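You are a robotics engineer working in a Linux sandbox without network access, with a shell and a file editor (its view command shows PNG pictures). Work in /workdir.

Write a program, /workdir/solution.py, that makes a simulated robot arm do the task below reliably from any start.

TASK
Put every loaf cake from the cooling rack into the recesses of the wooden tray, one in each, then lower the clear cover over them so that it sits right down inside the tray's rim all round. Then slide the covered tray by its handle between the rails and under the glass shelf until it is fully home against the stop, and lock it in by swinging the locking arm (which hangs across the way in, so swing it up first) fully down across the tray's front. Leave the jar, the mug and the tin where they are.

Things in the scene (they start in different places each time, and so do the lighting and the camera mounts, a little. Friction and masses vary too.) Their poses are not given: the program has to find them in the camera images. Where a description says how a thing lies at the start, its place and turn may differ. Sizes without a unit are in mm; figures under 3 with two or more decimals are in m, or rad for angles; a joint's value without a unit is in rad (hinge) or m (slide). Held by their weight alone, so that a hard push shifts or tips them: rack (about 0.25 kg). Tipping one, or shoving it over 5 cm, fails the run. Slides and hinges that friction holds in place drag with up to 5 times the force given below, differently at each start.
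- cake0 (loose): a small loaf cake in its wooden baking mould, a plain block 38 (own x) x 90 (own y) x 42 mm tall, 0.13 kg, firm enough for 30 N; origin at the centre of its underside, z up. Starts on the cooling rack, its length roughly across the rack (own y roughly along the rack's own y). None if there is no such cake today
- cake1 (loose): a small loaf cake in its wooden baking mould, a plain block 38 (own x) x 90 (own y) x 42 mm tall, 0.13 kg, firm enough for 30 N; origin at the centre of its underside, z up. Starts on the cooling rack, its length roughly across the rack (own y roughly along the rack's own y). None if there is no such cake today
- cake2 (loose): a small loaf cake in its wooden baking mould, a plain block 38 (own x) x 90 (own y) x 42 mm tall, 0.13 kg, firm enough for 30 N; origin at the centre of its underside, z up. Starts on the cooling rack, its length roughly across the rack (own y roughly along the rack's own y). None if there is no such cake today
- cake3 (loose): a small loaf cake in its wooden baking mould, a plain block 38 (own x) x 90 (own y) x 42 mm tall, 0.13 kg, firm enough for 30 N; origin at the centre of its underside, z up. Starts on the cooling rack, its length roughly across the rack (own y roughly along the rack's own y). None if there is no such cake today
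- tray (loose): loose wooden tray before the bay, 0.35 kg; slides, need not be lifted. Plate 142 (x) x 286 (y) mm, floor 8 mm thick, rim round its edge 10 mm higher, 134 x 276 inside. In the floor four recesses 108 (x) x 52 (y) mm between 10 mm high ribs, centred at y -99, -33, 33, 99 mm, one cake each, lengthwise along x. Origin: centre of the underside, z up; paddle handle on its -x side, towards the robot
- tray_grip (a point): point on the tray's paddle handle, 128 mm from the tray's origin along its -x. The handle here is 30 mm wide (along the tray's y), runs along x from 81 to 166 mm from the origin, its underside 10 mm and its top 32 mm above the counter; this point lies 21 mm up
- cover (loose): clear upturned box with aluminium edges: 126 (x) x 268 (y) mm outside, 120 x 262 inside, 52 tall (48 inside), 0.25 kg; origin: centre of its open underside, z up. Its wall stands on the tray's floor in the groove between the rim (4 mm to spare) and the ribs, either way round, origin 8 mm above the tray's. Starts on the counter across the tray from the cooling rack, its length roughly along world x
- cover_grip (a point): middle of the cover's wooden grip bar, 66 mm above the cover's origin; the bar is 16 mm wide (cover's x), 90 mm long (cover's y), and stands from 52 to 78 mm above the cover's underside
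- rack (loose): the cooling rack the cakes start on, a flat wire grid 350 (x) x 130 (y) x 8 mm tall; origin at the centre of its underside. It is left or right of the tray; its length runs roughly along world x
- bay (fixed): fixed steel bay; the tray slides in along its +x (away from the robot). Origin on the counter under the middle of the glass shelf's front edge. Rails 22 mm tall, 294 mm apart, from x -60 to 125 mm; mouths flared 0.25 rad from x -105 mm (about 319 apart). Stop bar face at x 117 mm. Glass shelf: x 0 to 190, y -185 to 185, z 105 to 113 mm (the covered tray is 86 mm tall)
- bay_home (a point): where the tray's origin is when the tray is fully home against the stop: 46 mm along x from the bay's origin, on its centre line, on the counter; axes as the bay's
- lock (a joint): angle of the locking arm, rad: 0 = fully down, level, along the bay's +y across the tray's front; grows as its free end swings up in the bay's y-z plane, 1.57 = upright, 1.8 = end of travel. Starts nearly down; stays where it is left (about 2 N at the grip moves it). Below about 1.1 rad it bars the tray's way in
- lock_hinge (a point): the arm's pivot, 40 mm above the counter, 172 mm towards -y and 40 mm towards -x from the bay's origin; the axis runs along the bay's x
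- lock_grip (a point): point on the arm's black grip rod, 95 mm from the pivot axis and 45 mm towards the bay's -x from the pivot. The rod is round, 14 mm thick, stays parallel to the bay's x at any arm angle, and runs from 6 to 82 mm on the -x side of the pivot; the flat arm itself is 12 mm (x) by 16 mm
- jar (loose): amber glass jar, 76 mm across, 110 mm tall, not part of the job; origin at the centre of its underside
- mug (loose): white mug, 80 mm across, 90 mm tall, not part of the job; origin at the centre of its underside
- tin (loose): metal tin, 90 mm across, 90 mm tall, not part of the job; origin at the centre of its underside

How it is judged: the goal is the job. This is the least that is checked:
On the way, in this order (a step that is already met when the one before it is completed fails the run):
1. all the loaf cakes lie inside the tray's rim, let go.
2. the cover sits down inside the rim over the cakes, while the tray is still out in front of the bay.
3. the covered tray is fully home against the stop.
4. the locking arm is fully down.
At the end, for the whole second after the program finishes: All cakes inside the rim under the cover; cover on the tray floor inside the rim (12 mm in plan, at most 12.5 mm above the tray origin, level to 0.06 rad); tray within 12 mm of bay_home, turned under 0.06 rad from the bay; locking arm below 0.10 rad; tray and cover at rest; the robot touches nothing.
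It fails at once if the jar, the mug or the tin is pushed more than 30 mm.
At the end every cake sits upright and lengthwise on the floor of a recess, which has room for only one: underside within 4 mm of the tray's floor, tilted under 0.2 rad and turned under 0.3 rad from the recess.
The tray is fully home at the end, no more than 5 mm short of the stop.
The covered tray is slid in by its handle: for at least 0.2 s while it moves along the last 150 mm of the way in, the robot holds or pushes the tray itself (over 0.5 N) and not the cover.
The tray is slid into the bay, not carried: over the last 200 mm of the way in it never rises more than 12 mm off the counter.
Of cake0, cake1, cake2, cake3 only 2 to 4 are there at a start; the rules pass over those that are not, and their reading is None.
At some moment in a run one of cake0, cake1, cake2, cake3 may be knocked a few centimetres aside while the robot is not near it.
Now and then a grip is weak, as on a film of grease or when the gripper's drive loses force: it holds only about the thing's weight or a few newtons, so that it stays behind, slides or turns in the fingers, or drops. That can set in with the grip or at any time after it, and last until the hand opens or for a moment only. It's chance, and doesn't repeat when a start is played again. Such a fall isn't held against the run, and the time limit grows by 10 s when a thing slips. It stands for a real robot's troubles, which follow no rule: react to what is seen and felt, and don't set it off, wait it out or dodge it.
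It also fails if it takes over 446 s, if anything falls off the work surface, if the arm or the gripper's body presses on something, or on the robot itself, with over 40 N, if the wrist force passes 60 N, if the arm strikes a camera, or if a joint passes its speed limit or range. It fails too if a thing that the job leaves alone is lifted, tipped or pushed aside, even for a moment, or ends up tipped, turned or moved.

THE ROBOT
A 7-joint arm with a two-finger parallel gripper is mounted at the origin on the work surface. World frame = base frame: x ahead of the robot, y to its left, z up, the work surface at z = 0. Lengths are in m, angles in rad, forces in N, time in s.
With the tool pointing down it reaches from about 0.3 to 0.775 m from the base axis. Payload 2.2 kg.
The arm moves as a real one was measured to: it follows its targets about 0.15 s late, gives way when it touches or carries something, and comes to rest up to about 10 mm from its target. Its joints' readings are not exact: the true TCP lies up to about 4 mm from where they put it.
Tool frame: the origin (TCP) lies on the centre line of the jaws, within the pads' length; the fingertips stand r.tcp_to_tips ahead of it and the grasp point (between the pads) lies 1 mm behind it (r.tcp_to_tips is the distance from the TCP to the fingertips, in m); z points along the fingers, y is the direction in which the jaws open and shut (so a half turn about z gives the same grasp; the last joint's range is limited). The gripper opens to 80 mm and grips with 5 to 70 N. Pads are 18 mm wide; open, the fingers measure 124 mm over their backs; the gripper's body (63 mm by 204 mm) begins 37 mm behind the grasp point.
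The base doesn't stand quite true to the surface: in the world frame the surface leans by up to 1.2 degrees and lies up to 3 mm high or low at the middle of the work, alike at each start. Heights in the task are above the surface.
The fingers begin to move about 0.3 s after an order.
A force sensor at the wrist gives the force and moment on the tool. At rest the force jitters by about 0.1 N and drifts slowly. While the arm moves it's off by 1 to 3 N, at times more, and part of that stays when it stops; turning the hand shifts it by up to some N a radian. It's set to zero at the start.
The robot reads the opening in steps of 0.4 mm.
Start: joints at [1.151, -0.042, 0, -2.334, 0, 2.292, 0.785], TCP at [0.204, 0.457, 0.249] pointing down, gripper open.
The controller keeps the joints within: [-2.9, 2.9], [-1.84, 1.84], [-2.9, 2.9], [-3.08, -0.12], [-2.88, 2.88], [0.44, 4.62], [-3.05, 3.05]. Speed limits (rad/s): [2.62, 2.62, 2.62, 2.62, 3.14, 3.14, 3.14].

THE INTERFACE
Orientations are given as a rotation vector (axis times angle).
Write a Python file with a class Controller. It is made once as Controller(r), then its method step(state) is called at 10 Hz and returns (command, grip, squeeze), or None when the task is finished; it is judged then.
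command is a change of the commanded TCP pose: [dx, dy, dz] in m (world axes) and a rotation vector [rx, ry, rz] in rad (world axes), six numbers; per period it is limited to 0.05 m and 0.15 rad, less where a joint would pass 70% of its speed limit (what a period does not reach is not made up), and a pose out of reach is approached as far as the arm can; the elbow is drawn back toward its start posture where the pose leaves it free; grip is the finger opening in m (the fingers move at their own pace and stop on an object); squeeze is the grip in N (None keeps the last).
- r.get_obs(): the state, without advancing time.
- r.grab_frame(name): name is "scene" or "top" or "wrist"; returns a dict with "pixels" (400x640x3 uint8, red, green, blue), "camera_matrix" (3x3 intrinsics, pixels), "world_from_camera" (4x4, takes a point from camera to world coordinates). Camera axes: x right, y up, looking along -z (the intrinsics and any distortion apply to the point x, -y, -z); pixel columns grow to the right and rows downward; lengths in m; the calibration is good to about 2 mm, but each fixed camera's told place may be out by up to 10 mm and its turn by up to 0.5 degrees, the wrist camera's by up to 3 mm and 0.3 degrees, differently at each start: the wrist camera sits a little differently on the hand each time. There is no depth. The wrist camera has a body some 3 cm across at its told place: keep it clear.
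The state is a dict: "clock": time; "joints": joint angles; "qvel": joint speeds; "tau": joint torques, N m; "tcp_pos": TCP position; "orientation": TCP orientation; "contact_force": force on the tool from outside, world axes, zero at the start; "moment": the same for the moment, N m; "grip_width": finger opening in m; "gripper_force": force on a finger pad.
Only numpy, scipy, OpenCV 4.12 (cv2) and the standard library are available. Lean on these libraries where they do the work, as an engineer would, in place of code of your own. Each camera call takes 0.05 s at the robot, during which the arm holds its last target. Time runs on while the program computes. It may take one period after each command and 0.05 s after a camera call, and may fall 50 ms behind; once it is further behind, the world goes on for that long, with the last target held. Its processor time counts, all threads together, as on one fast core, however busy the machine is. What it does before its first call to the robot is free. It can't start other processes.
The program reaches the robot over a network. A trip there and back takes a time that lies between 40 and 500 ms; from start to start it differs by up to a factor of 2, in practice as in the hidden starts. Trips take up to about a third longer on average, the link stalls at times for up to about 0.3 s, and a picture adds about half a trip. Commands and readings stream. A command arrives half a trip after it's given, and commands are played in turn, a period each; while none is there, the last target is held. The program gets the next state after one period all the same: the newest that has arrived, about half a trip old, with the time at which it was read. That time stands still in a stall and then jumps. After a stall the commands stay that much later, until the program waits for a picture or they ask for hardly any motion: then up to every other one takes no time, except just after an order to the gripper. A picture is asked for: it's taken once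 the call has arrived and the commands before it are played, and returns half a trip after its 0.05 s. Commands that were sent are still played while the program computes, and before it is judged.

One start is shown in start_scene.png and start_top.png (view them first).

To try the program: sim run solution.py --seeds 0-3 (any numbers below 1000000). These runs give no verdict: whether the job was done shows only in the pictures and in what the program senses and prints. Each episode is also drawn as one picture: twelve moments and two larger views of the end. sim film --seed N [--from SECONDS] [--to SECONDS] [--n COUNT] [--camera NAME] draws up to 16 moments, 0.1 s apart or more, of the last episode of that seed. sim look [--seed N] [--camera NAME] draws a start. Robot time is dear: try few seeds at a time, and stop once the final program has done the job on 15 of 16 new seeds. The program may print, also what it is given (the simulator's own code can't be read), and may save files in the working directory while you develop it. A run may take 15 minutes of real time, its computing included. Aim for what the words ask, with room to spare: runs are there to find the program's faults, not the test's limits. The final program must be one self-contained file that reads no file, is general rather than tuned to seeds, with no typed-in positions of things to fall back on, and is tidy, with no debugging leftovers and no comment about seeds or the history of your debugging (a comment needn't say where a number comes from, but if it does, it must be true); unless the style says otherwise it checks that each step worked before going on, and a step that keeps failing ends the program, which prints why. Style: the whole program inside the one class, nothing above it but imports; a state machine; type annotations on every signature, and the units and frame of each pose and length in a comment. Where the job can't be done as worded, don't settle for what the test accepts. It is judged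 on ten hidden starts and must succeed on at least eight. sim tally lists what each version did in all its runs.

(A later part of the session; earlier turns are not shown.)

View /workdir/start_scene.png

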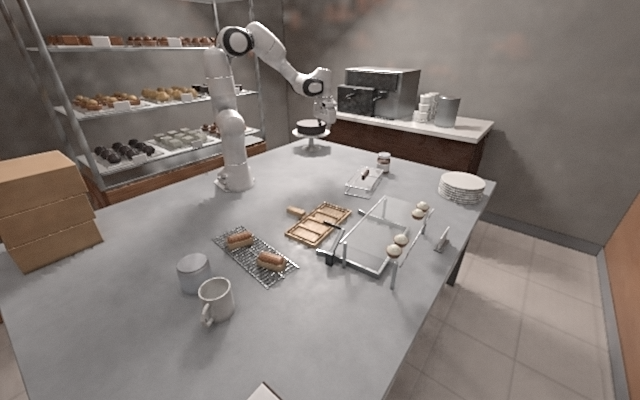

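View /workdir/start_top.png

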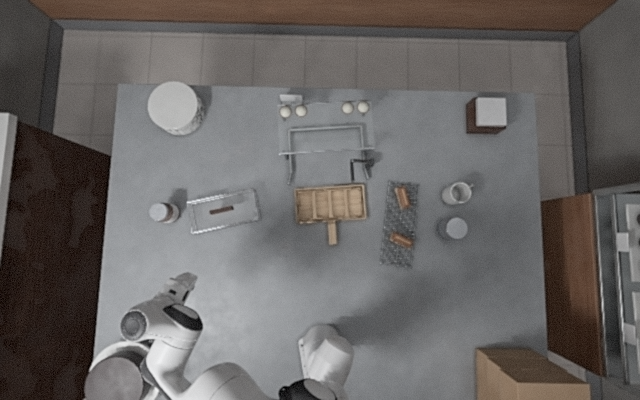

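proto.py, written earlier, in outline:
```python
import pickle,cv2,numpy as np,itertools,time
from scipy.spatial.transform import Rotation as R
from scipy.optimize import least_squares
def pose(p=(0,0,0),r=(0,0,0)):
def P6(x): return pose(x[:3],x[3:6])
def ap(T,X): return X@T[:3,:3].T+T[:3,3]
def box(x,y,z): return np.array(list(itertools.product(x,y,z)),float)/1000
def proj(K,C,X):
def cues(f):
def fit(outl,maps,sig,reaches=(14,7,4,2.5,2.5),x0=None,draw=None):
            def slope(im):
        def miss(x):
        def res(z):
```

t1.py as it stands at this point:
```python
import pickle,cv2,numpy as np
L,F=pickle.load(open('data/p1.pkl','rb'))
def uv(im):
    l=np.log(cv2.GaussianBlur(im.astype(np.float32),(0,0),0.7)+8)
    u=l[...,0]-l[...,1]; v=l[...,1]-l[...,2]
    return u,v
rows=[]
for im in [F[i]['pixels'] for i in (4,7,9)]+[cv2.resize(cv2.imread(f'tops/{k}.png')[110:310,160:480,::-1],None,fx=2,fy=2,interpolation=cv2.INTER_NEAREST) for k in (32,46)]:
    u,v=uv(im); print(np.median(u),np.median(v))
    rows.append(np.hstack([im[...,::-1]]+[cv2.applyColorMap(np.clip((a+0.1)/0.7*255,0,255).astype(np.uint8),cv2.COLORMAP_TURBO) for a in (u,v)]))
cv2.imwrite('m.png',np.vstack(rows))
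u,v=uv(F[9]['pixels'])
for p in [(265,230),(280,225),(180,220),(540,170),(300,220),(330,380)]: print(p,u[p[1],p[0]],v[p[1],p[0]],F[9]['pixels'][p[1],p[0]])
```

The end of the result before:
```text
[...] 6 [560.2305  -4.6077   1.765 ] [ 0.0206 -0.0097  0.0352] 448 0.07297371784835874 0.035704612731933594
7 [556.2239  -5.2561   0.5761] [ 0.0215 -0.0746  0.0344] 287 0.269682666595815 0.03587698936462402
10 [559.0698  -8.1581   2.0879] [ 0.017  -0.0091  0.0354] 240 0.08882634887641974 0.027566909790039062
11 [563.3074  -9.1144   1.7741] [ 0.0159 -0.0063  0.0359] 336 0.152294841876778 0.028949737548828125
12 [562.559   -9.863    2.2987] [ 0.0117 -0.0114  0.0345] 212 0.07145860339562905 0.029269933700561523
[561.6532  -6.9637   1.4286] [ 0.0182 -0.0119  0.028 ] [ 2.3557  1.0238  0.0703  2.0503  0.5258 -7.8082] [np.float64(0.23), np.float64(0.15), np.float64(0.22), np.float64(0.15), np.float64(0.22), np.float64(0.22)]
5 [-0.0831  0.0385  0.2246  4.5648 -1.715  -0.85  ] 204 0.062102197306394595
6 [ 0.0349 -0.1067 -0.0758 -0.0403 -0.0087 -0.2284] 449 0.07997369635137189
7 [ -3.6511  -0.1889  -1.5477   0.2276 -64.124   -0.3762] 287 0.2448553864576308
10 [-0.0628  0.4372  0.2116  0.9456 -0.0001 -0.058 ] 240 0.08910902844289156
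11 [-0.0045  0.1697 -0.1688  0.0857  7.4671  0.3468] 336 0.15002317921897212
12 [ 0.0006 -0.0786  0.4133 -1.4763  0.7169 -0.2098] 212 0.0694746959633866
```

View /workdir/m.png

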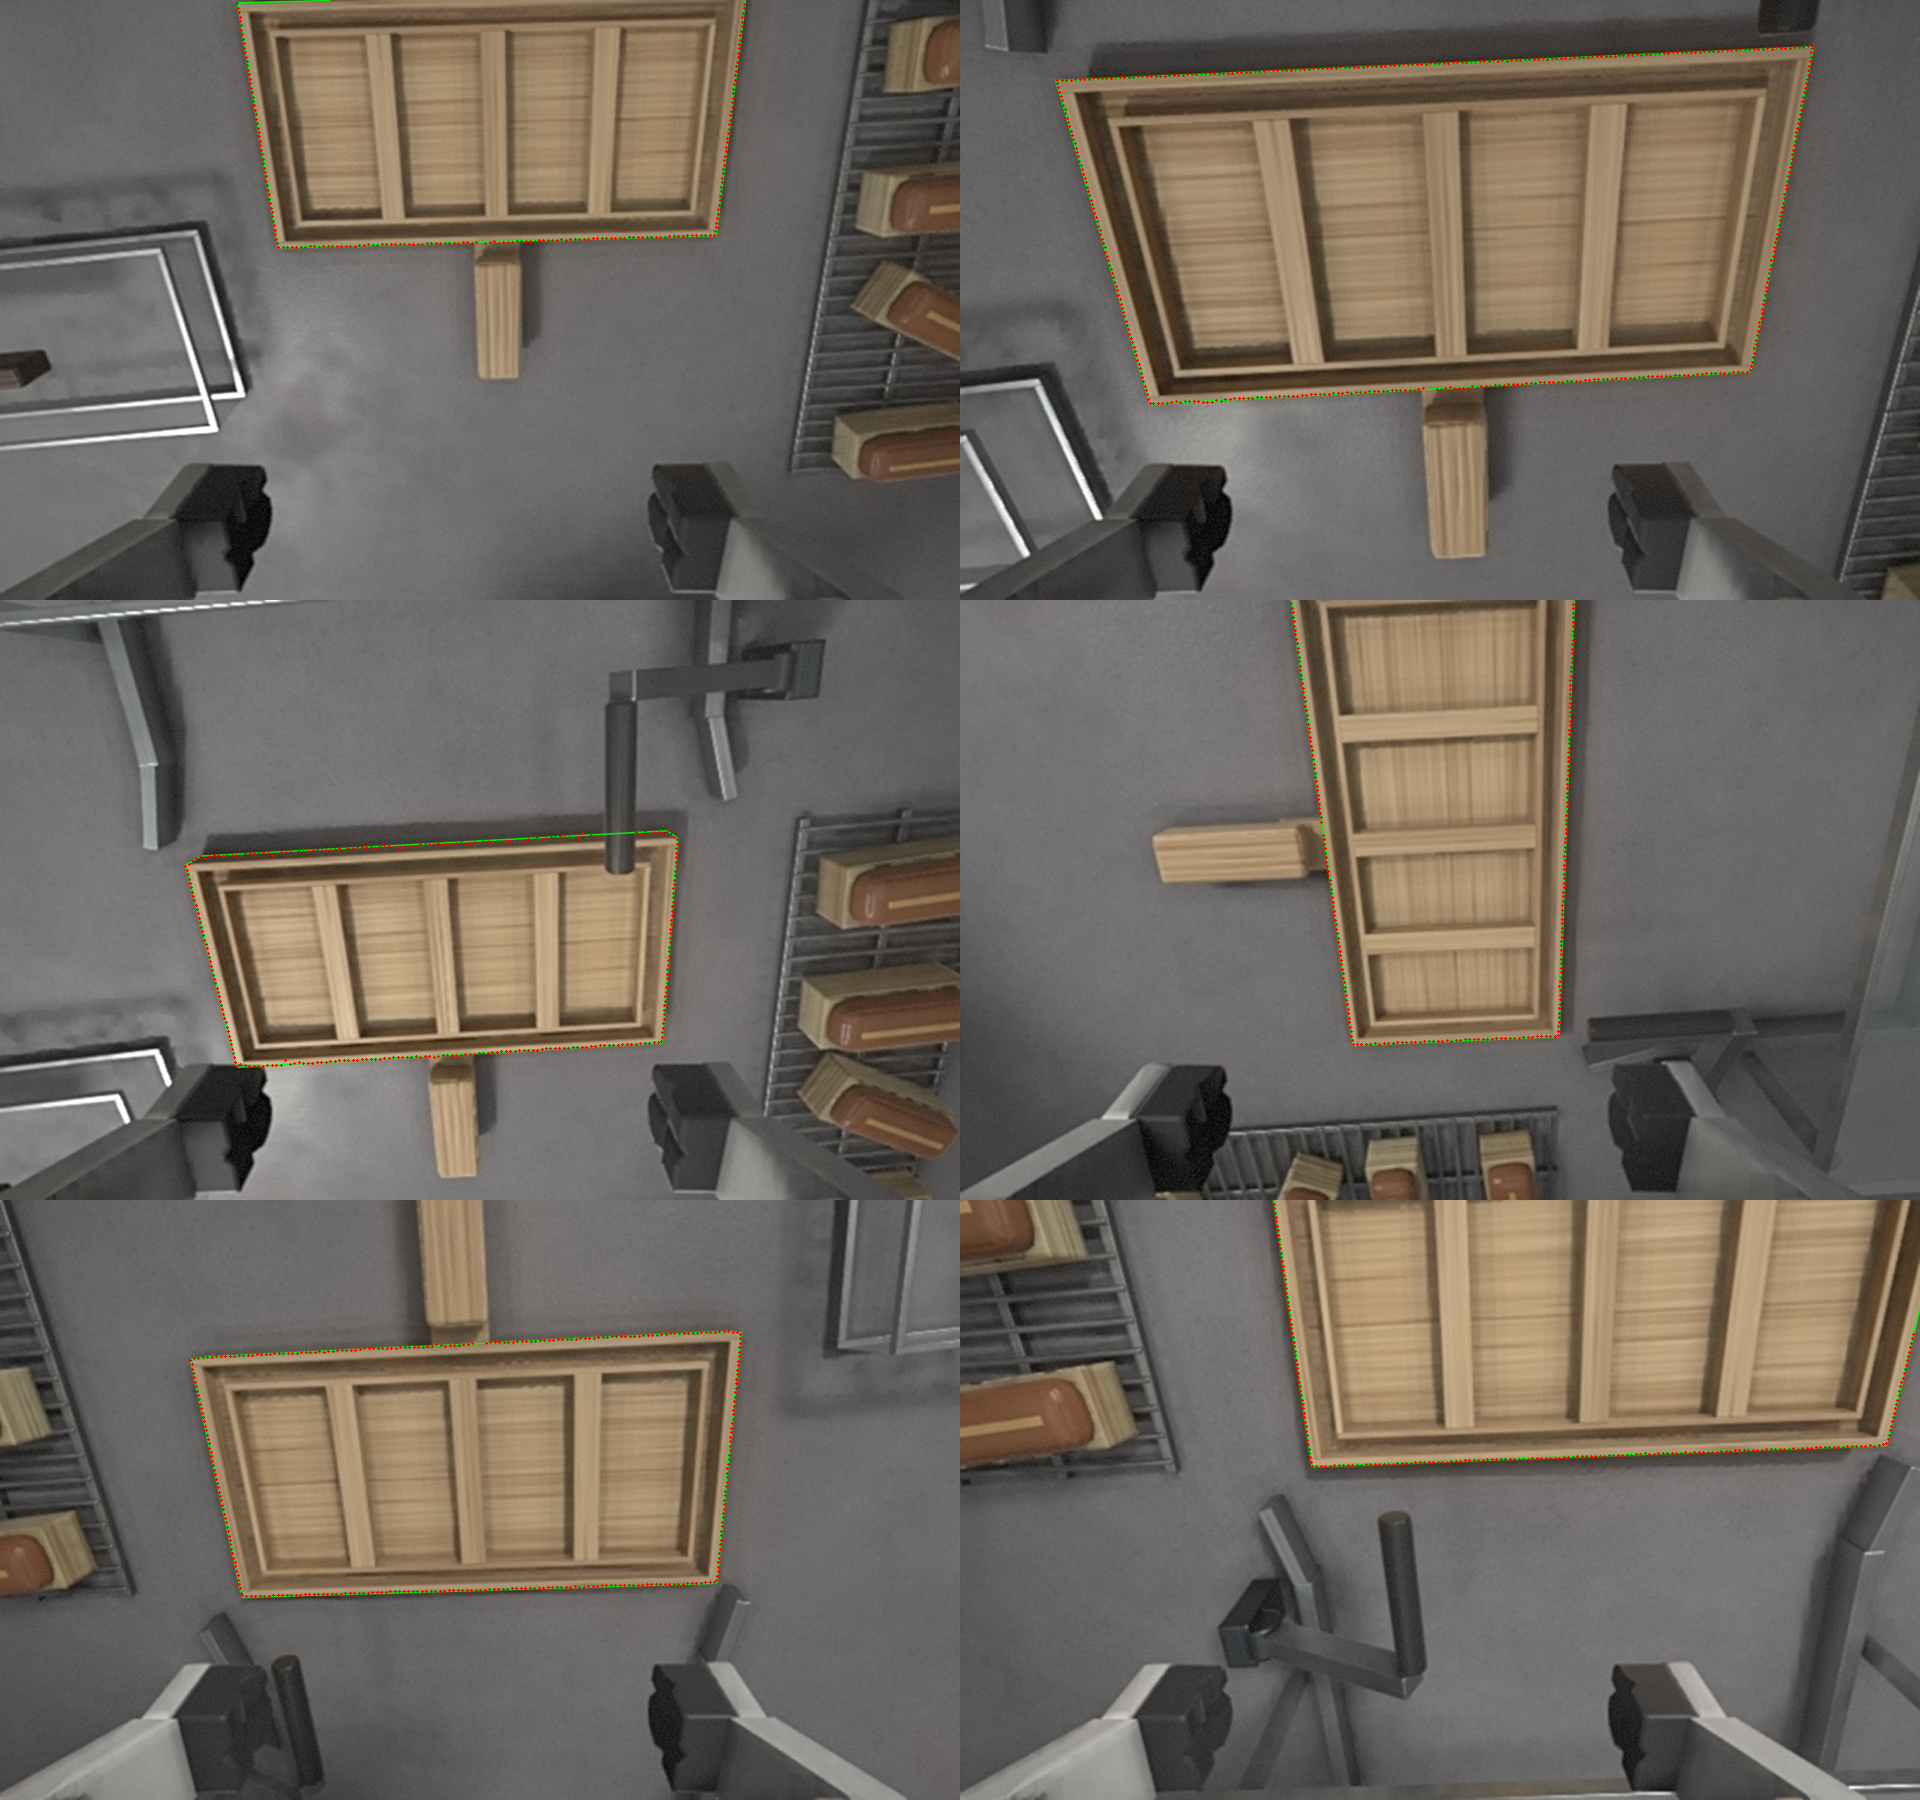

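```bash
cd /workdir; cat > t3.py <<'E'
from proto import *
L,F=pickle.load(open('data/p1.pkl','rb'))
C={i:cues(F[i]) for i in range(len(F))}
T0,cor=pickle.load(open('data/cal1.pkl','rb'))
def cam(i): return F[i]['camera_matrix'],F[i]['world_from_camera']@cor
def hit(i,px,z):
    K,W=cam(i);W=np.linalg.inv(T0)@W;d=W[:3,:3]@[(px[0]-K[0,2])/K[0,0],-(px[1]-K[1,2])/K[0,0],-1];return W[:3,3]+d*(z-W[2,3])/d[2]
def rr(a,b,r,z):
    t=np.linspace(0,np.pi/2,4)
    return np.array([(sx*(a-r+r*np.cos(u)),sy*(b-r+r*np.sin(u)),z) for sx in(1,-1) for sy in(1,-1) for u in t])/1000
ims=[]
for e in [((686,1430),(718,1668)),((1125,1372),(998,1600)),((287,1450),(365,1686))]:
    a,b=[hit(9,(p[0]/2.5,(p[1]-1000)/2.5),.05) for p in e]
    print(np.linalg.norm(a-b))
    T=T0@pose(((a+b)/2)-[0,0,.042],(0,0,np.arctan2(*(a-b)[[1,0]])))
    def parts(x):
        d=x[6:]*1000
        return [box((-31-d[0],31+d[0]),(-2-d[1],2+d[1]),(42,)), np.vstack([rr(42+d[2],16.5+d[3],9,30+d[4]),rr(39+d[2]+d[5],14+d[3]+d[6],9,38)]), box((-45,45),(-19,19),(0,28+d[7]))]
    o=lambda x:[proj(*cam(i),ap(T@P6(x),p)) for i in (8,9) for p in parts(x)]
    x,m,M,ID=fit(o,[(C[i],n) for i in (8,9) for n in('bright','red','warm')],np.array([.005,.005,.003,.01,.01,.05]+[.002]*8),(4,3,2.5,2.5))
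    print(x*1000,np.median(abs(m)))
    ims.append((o(x),M,ID))
I=[show(F[i],[p for o,M,ID in ims for p in o[3*k:3*k+3]],np.vstack([M[ID//3==k] for o,M,ID in ims]),'',3) for k,i in enumerate((8,9))]
cv2.imwrite('m.png',np.vstack([I[0][:1000],I[1][200:1000]]))
# rectified bay
out=[]
for i,z in ((7,.022),(12,.022)):
    gx,gy=np.meshgrid(np.arange(.35,0.0,-.0004),np.arange(.25,-.25,-.0004),indexing='ij')
    p=proj(*cam(i),ap(T0,np.c_[gx.ravel(),gy.ravel(),np.full(gx.size,z)])).reshape(*gx.shape,2).astype(np.float32)
    out.append(cv2.remap(F[i]['pixels'][...,::-1],p,None,cv2.INTER_CUBIC))
cv2.imwrite('m2.png',np.vstack(out))
E
python3 t3.py
```

View /workdir/m.png

View /workdir/m2.png

```text
0.06049986131748439
[ 0.1728 -0.2364  0.114  -0.9098 -1.1167  6.4331 -0.2328  0.1713  0.6554  0.1727 -2.6355 -0.1903  1.7404 -1.3299] 0.19221719917740648
0.06028295067790522
[  0.3366   0.8591   0.3226   6.159    0.2433 -18.6141  -0.4384  -0.0403   0.4827   0.8447  -1.7291   1.4441  -0.1909   0.4782] 0.2995694101947385
0.06029090914455049
[ 0.5486  0.4313 -0.4244 -0.4967 -2.3429  6.0782 -0.5178  0.2578  0.2226  0.3863 -2.9974  1.0685 -0.0062  2.577 ] 0.2588385969875746
```

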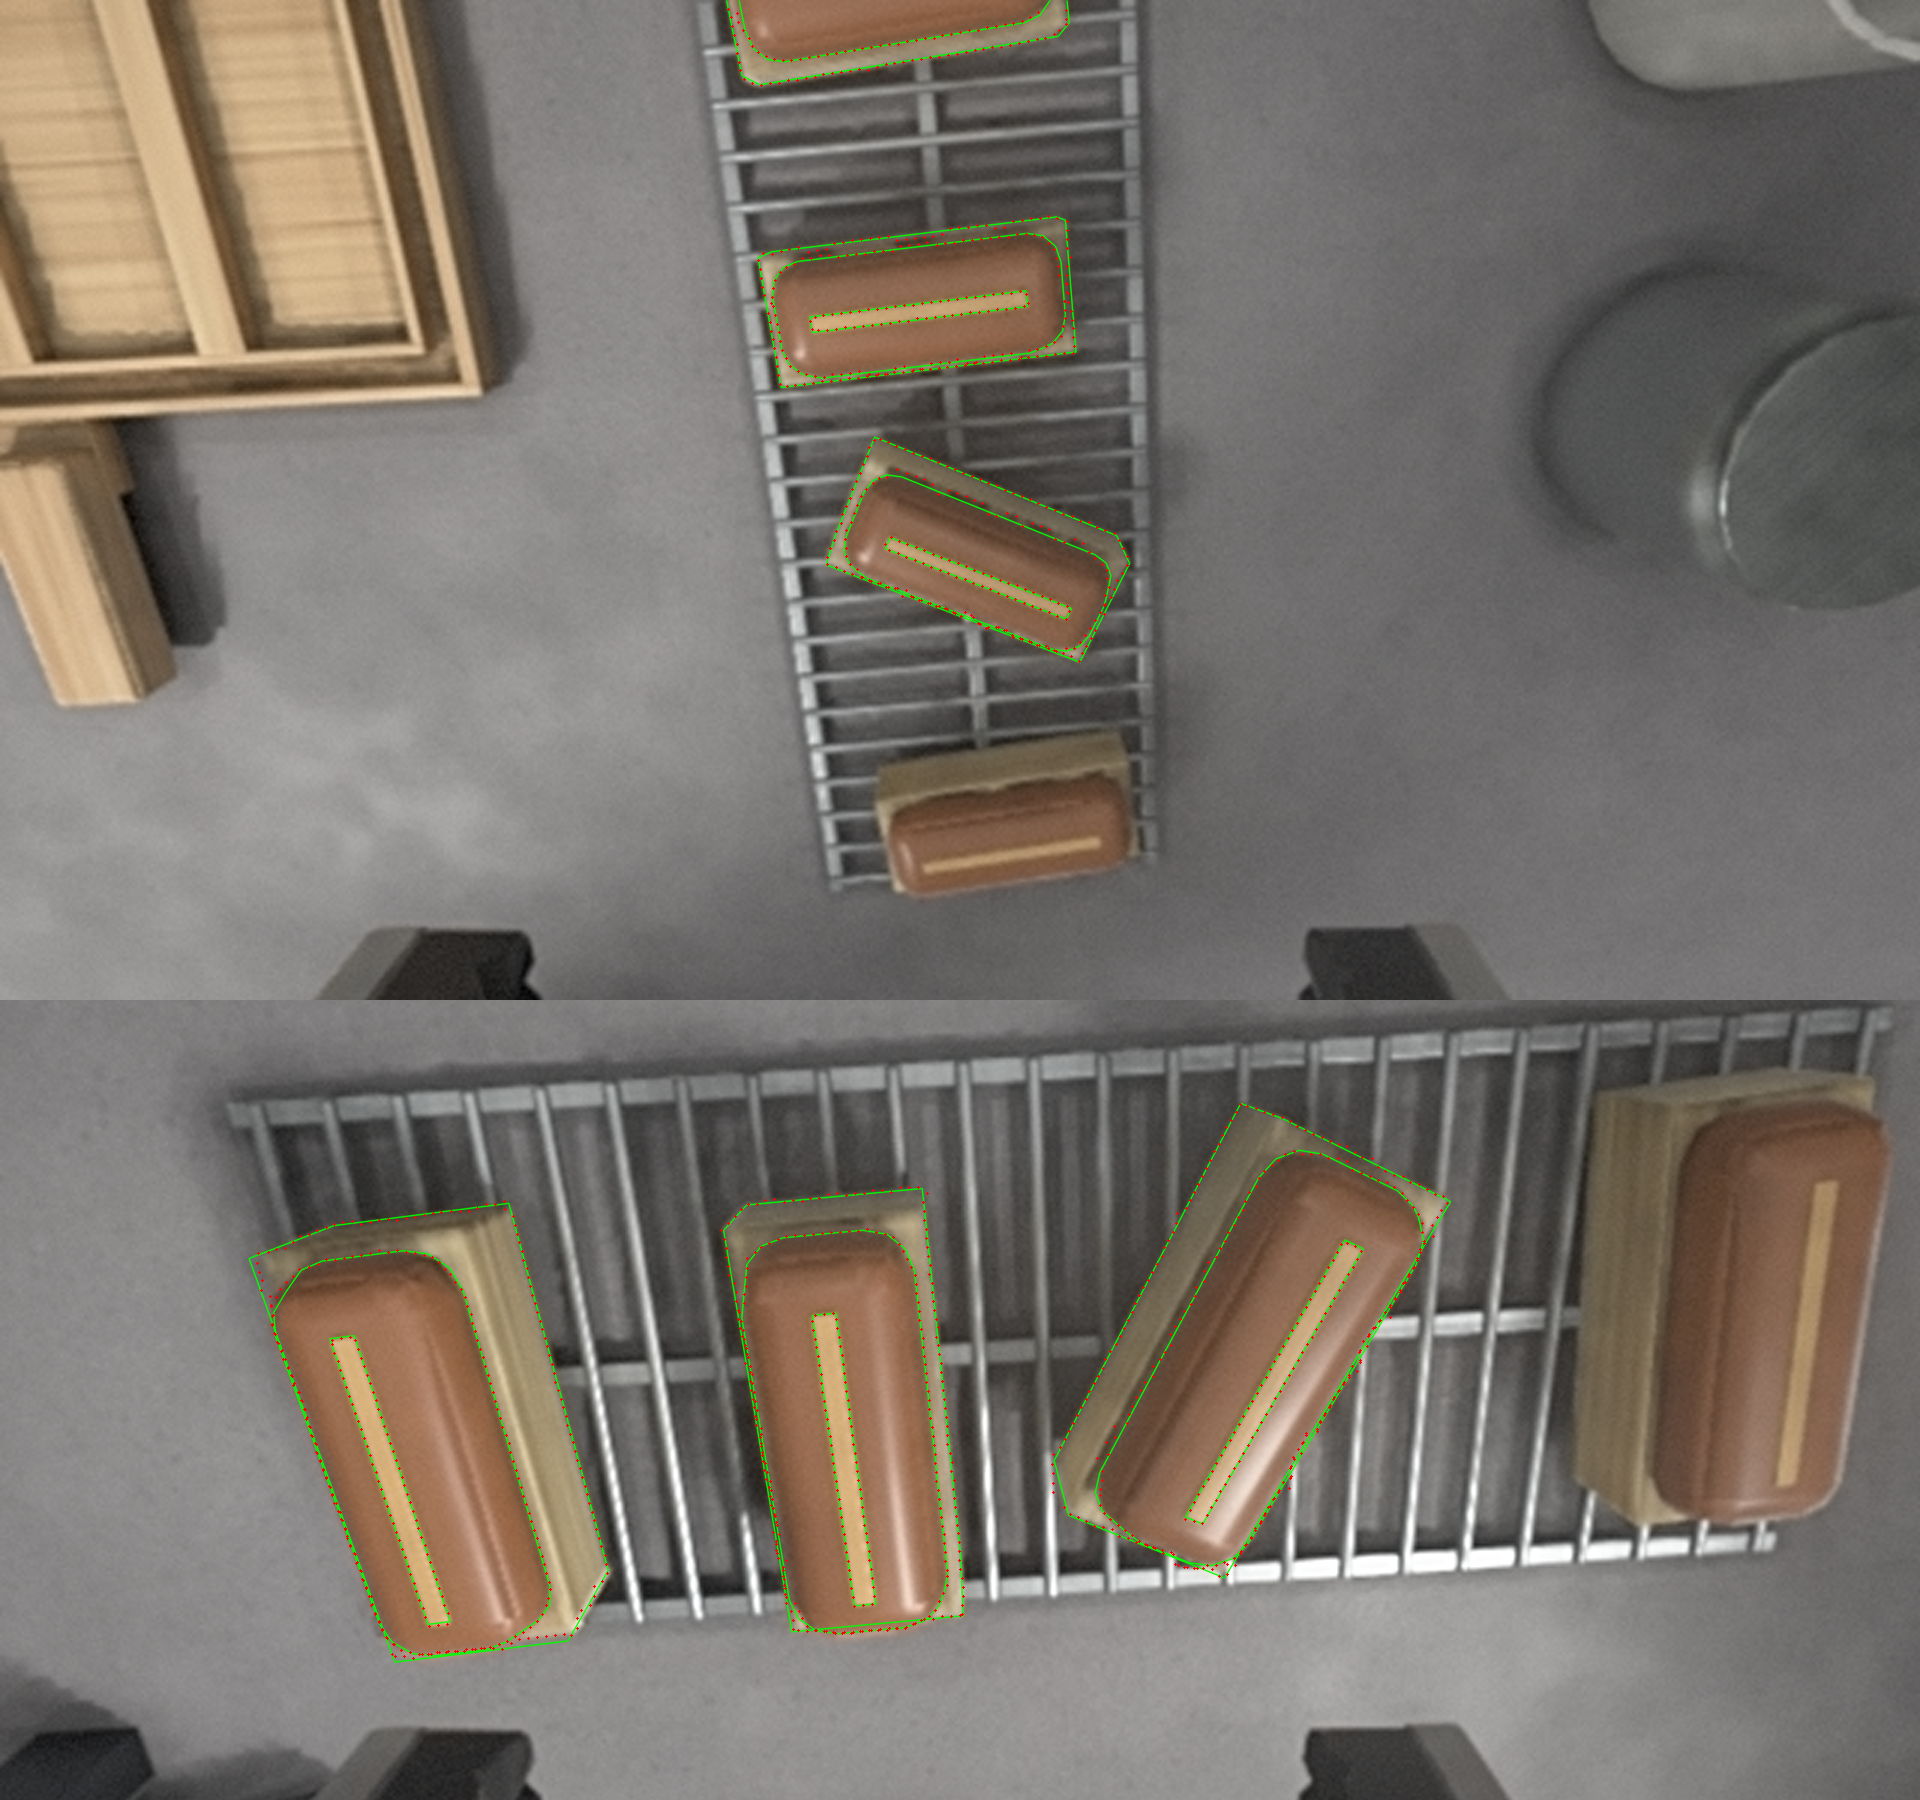

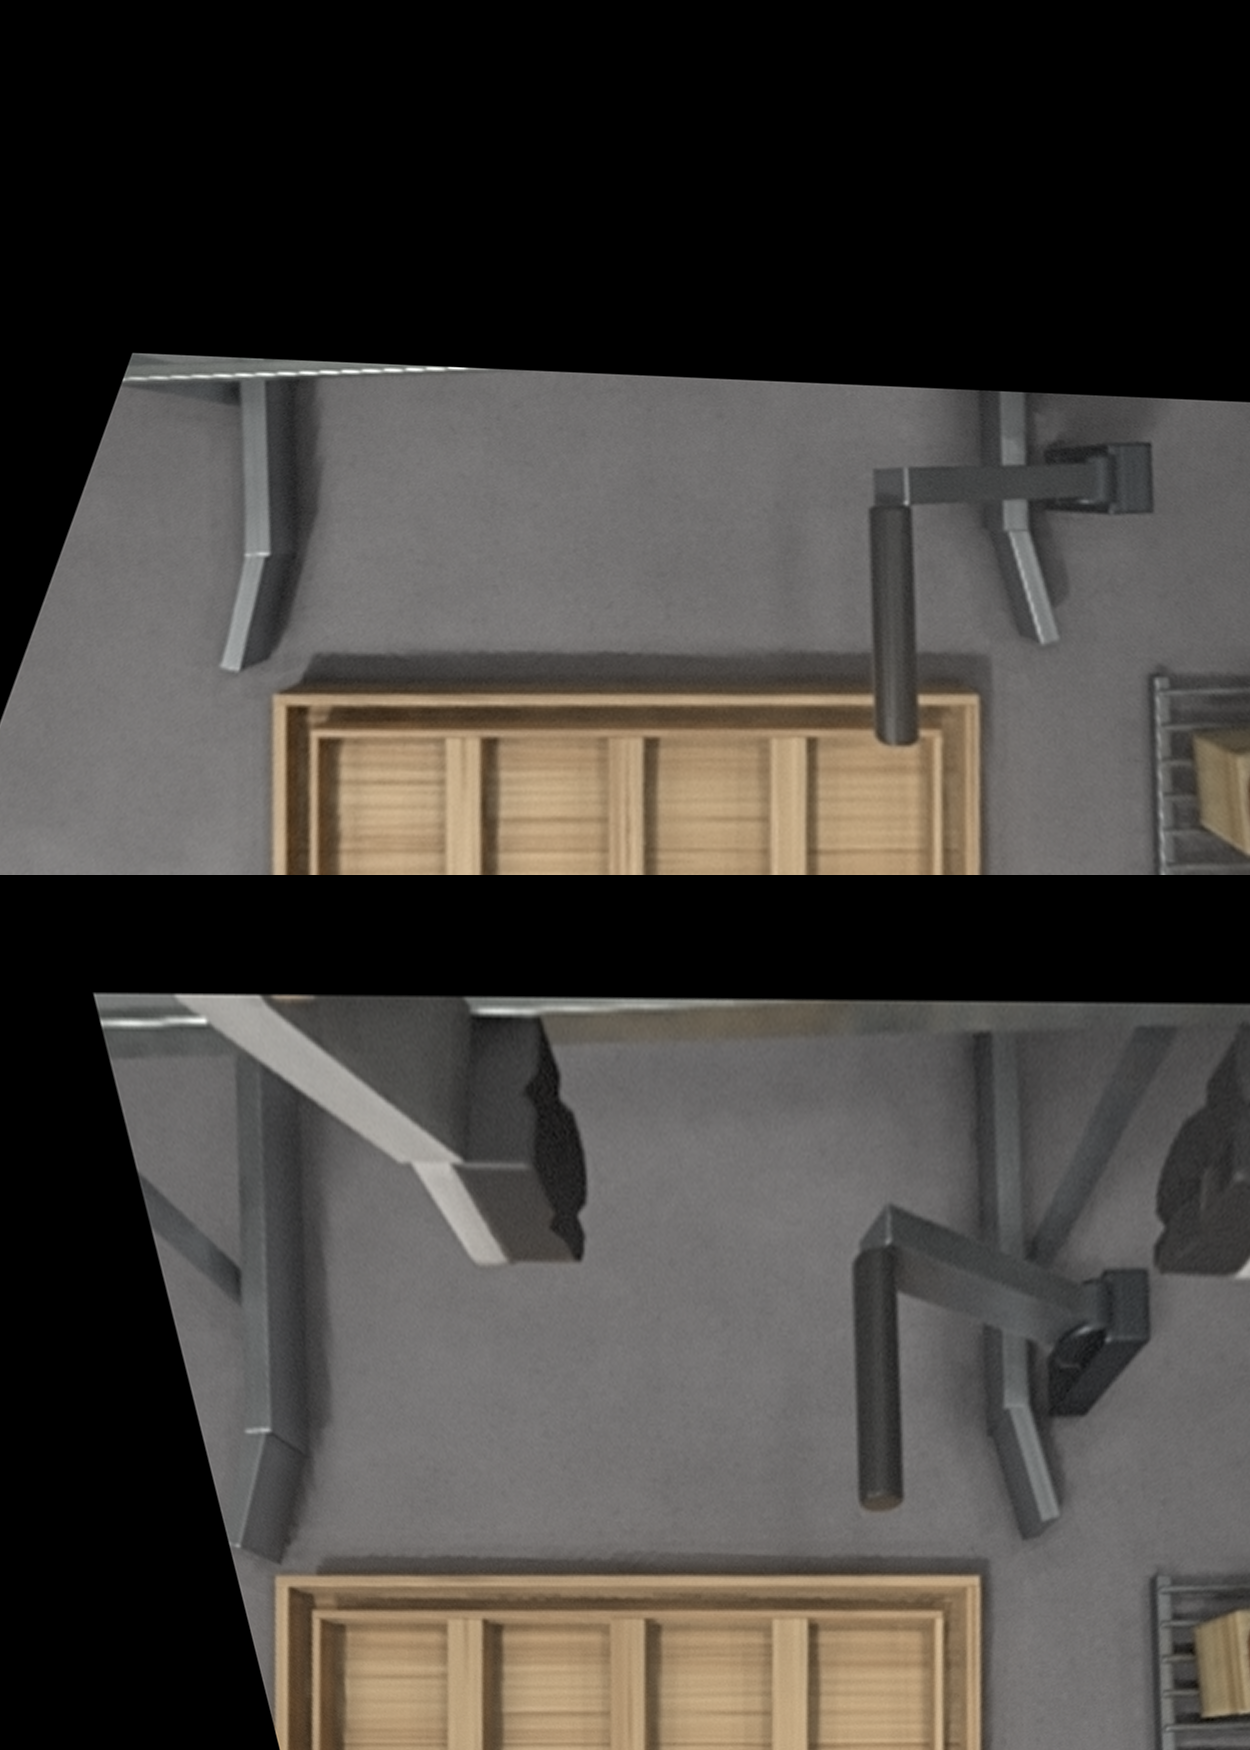

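```bash
cd /workdir; cat > t4.py <<'E'
from proto import *
L,F=pickle.load(open('data/p1.pkl','rb'))
K,W=F[0]['camera_matrix'],F[0]['world_from_camera']
st=.003
gx,gy=np.meshgrid(np.arange(.2,.85,st),np.arange(-.8,.8,st),indexing='ij')
reach=(np.hypot(gx,gy)>.28)&(np.hypot(gx,gy)<.79)
def rect(im,z):
    p=proj(K,W,np.c_[gx.ravel(),gy.ravel(),np.full(gx.size,z)]).reshape(*gx.shape,2).astype(np.float32)
    return cv2.remap(im,p,None,cv2.INTER_LINEAR)
def match(m,a,b,band,yaws):
    n=int(np.hypot(a+band,b+band)/st)+1; u,v=np.mgrid[-n:n+1,-n:n+1]*st; out=[]
    for y in yaws:
        d=np.maximum(abs(u*np.cos(y)+v*np.sin(y))-a,abs(-u*np.sin(y)+v*np.cos(y))-b)
        i=np.clip(.5-d/st,0,1); o=np.clip(.5-(d-band)/st,0,1)-i
        out.append(cv2.filter2D(m,-1,(i/i.sum()-o/o.sum()).astype(np.float32)))
    out=np.array(out); return out.max(0),yaws[out.argmax(0)]
def peaks(s,y,n,rad,mask):
    s=np.where(mask,s,-1e3);r=[]
    for k in range(n):
        i=np.unravel_index(s.argmax(),s.shape); r.append((gx[i],gy[i],y[i],s[i])); s[np.hypot(gx-gx[i],gy-gy[i])<rad]=-1e3
    return np.array(r)
ims=[]
for k in range(1,47):
    im=cv2.imread(f'tops/{k}.png'); f=dict(pixels=im[...,::-1].copy())
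    I=f['pixels'].astype(np.float32); ref=np.median(np.stack([rect(I[...,c].copy(),0)[reach] for c in range(3)],1),0); I*=120/ref
    r,g,b=cv2.split(I); l=.3*r+.59*g+.11*b; warm=r-b; red=2.5*((r-g)-.75*(g-b))
    t=time.time()
    tr=peaks(*match(rect(warm,.018),.071,.143,.02,np.arange(-.5,.5,.04)),1,.1,reach)[0]
    yaws=np.arange(-np.pi/2,np.pi/2,.1)
    ck=peaks(*match(rect(red,.045),.042,.017,.015,yaws),6,.05,reach)
    good=ck[ck[:,3]>.55*ck[0,3]]
    free=reach&(np.hypot(gx-tr[0],gy-tr[1])>.19)
    for c in good: free&=np.hypot(gx-c[0],gy-c[1])>.1
    s1,y1=match(rect(red-.3*l,.075),.045,.008,.016,yaws)
    br=peaks(s1,y1,2,.06,free)
    m=cv2.GaussianBlur(rect(l,.095),(0,0),1.0); dx,dy=np.gradient(m); z=(dx+1j*dy); z=z*z/(abs(z)**2+1.0)
    u,v=np.mgrid[-18:19,-18:19]*st; best=[]
    for rad in (.038,.041,.045):
        ring=np.exp(-.5*((np.hypot(u,v)-rad)/.002)**2); ker=ring/ring.sum()*np.exp(2j*np.arctan2(v,u))
        best.append(cv2.filter2D(z.real,-1,ker.real)+cv2.filter2D(z.imag,-1,ker.imag))
    best=np.array(best)
    ob=peaks(best.max(0),best.argmax(0),5,.075,(np.hypot(gx,gy)>.35)&(np.hypot(gx,gy)<.92)&(gx<.72))
    print(k,round(tr[3]),ck[:,3].round(),br[:,3].round(1),ob[:,3].round(2),round(time.time()-t,2))
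    def P(x,y,z): return tuple(np.int32(proj(K,W,np.array([[x,y,z]]))[0]))
    for c,z,h,col in [(c,.045,.045,(0,255,0)) for c in good]+[(br[0],.075,.045,(0,255,255)),(tr,.018,.07,(255,0,0))]:
        cv2.line(im,P(c[0]-h*np.cos(c[2]),c[1]-h*np.sin(c[2]),z),P(c[0]+h*np.cos(c[2]),c[1]+h*np.sin(c[2]),z),col,1)
    for o in ob[:3]: cv2.circle(im,P(o[0],o[1],.095),11,(0,0,255),1)
    ims.append(cv2.putText(im[140:300,120:540].copy(),str(k),(5,20),0,0.6,(0,255,255),2))
ims+=ims[:2]
cv2.imwrite('m.png',np.vstack([np.hstack(ims[i:i+4]) for i in range(0,48,4)]))
E
python3 t4.py
```

View /workdir/m.png

```text
1 32 [20. 19. 19. 19.  5.  5.] [23.4 13.1] [0.94 0.78 0.55 0.52 0.48] 0.83
2 35 [24. 21. 21.  8.  7.  7.] [20.4 17.1] [0.98 0.82 0.8  0.53 0.52] 0.67
3 33 [19. 19. 19. 19.  9.  7.] [24.3 16.8] [0.92 0.84 0.82 0.54 0.51] 0.71
4 32 [21. 19. 13.  9.  7.  7.] [9.8 9.2] [0.89 0.78 0.76 0.5  0.49] 0.68
5 31 [20. 19.  8.  7.  6.  6.] [26.5 20.2] [0.95 0.82 0.8  0.62 0.49] 0.87
6 25 [22. 22. 21.  9.  8.  8.] [20.2 11.5] [0.92 0.76 0.63 0.52 0.5 ] 0.73
7 34 [21. 20. 19. 19. 10.  8.] [26.9 19. ] [0.91 0.82 0.68 0.63 0.51] 0.65
8 33 [24. 24. 23. 21. 11. 10.] [26.2 10.8] [0.97 0.95 0.85 0.71 0.66] 0.74
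9 30 [23. 22. 22. 22. 10.  8.] [26.2 18.9] [0.99 0.89 0.84 0.52 0.49] 0.7
10 35 [21. 18. 15.  7.  6.  6.] [22.4 12.4] [0.86 0.83 0.66 0.58 0.55] 0.75
11 34 [20. 19. 16. 10.  9.  9.] [22.1 12.8] [0.84 0.76 0.72 0.59 0.51] 0.8
12 29 [27. 26. 26. 25.  9.  8.] [21.4 14.4] [0.99 0.86 0.82 0.63 0.53] 0.98
13 31 [24. 24. 10.  9.  7.  7.] [21.5 16.9] [0.95 0.89 0.85 0.54 0.46] 0.75
14 27 [20. 20. 20. 19.  7.  7.] [22.6 14. ] [0.87 0.83 0.75 0.64 0.56] 0.71
15 25 [24. 24. 24. 23. 11.  9.] [18.4  8.2] [0.98 0.85 0.76 0.5  0.5 ] 0.98
16 31 [28. 27. 26. 12. 11. 11.] [26.5 13.3] [0.99 0.86 0.69 0.61 0.53] 0.78
17 28 [21. 21.  8.  6.  6.  6.] [18.2 14.7] [0.9  0.81 0.65 0.53 0.52] 0.66
18 27 [28. 28. 24. 22. 14. 10.] [25.  14.8] [0.88 0.63 0.55 0.52 0.51] 0.6
19 31 [23. 23. 22. 22.  9.  9.] [23.4 13.8] [0.99 0.87 0.84 0.56 0.5 ] 0.57
20 30 [18. 17. 17. 15.  7.  6.] [23.4 13.6] [0.97 0.92 0.89 0.62 0.56] 0.57
21 26 [24. 22. 22. 22.  8.  7.] [21.3 10.4] [0.97 0.78 0.6  0.5  0.49] 0.56
22 31 [24. 22. 10.  7.  6.  6.] [24.1 14.8] [0.94 0.88 0.83 0.58 0.57] 0.57
23 31 [24. 24. 23. 22.  9.  8.] [22.1 12.2] [0.98 0.88 0.84 0.57 0.55] 0.58
24 32 [22. 21.  8.  7.  6.  6.] [21.6 20.5] [0.99 0.87 0.85 0.57 0.5 ] 0.58
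25 32 [21. 21. 20. 18. 11.  9.] [20.4 12.3] [0.89 0.88 0.78 0.7  0.64] 0.58
26 28 [22. 19. 16. 16.  7.  7.] [19.6 11.8] [0.97 0.85 0.73 0.51 0.45] 0.54
27 34 [22. 22. 22. 22. 11.  6.] [25.5 21.7] [0.88 0.84 0.65 0.56 0.55] 0.54
28 31 [26. 26. 10.  9.  8.  8.] [23.2 13.5] [0.97 0.88 0.83 0.64 0.53] 0.53
29 30 [21. 21. 20.  8.  6.  6.] [22.  14.9] [0.94 0.9  0.88 0.53 0.5 ] 0.53
30 29 [28. 27. 26. 12.  9.  9.] [23.6 11.8] [0.99 0.82 0.79 0.62 0.55] 0.53
31 33 [18. 17. 16.  8.  6.  5.] [23.8 12.4] [0.89 0.84 0.79 0.58 0.57] 0.52
32 26 [18. 17. 10.  6.  6.  5.] [28.3 16.8] [0.95 0.9  0.82 0.6  0.48] 0.51
33 31 [27. 26. 10.  9.  9.  8.] [19.7 10.3] [0.95 0.85 0.85 0.54 0.48] 0.56
34 29 [19. 18.  7.  6.  6.  5.] [20.3 14.5] [0.98 0.9  0.83 0.68 0.56] 0.57
35 26 [28. 28. 27. 27.  9.  9.] [19.8 12. ] [0.94 0.91 0.88 0.57 0.5 ] 0.55
36 32 [28. 27. 13. 10.  9.  9.] [26.1 12.7] [0.96 0.92 0.85 0.61 0.58] 0.54
37 31 [24. 22. 10.  8.  8.  7.] [28.3 21.6] [0.96 0.95 0.87 0.53 0.53] 0.54
38 33 [25. 25. 24.  9.  8.  8.] [20.6 15.6] [0.87 0.86 0.74 0.7  0.54] 0.53
39 28 [28. 28. 27. 27. 14. 11.] [26.4 14.9] [0.98 0.9  0.79 0.57 0.49] 0.53
40 28 [24. 24. 23. 22.  9.  8.] [22.  17.6] [0.93 0.89 0.75 0.52 0.49] 0.53
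41 25 [19. 18. 18. 17.  8.  6.] [19. 18.] [0.95 0.85 0.83 0.5  0.48] 0.53
42 30 [20. 19.  8.  6.  6.  5.] [21.5 15. ] [0.92 0.91 0.8  0.68 0.53] 0.53
43 34 [24. 21. 20. 11.  9.  8.] [20.6 13.6] [0.95 0.9  0.89 0.55 0.51] 0.51
44 32 [26. 25.  9.  9.  7.  7.] [23.9 15.1] [0.96 0.82 0.68 0.63 0.54] 0.51
45 30 [25. 21. 19. 10.  8.  7.] [25.8 10.3] [0.83 0.81 0.72 0.56 0.53] 0.53
46 31 [18. 18. 17.  9.  6.  5.] [29.5 14.8] [0.95 0.85 0.51 0.5  0.5 ] 0.54
```

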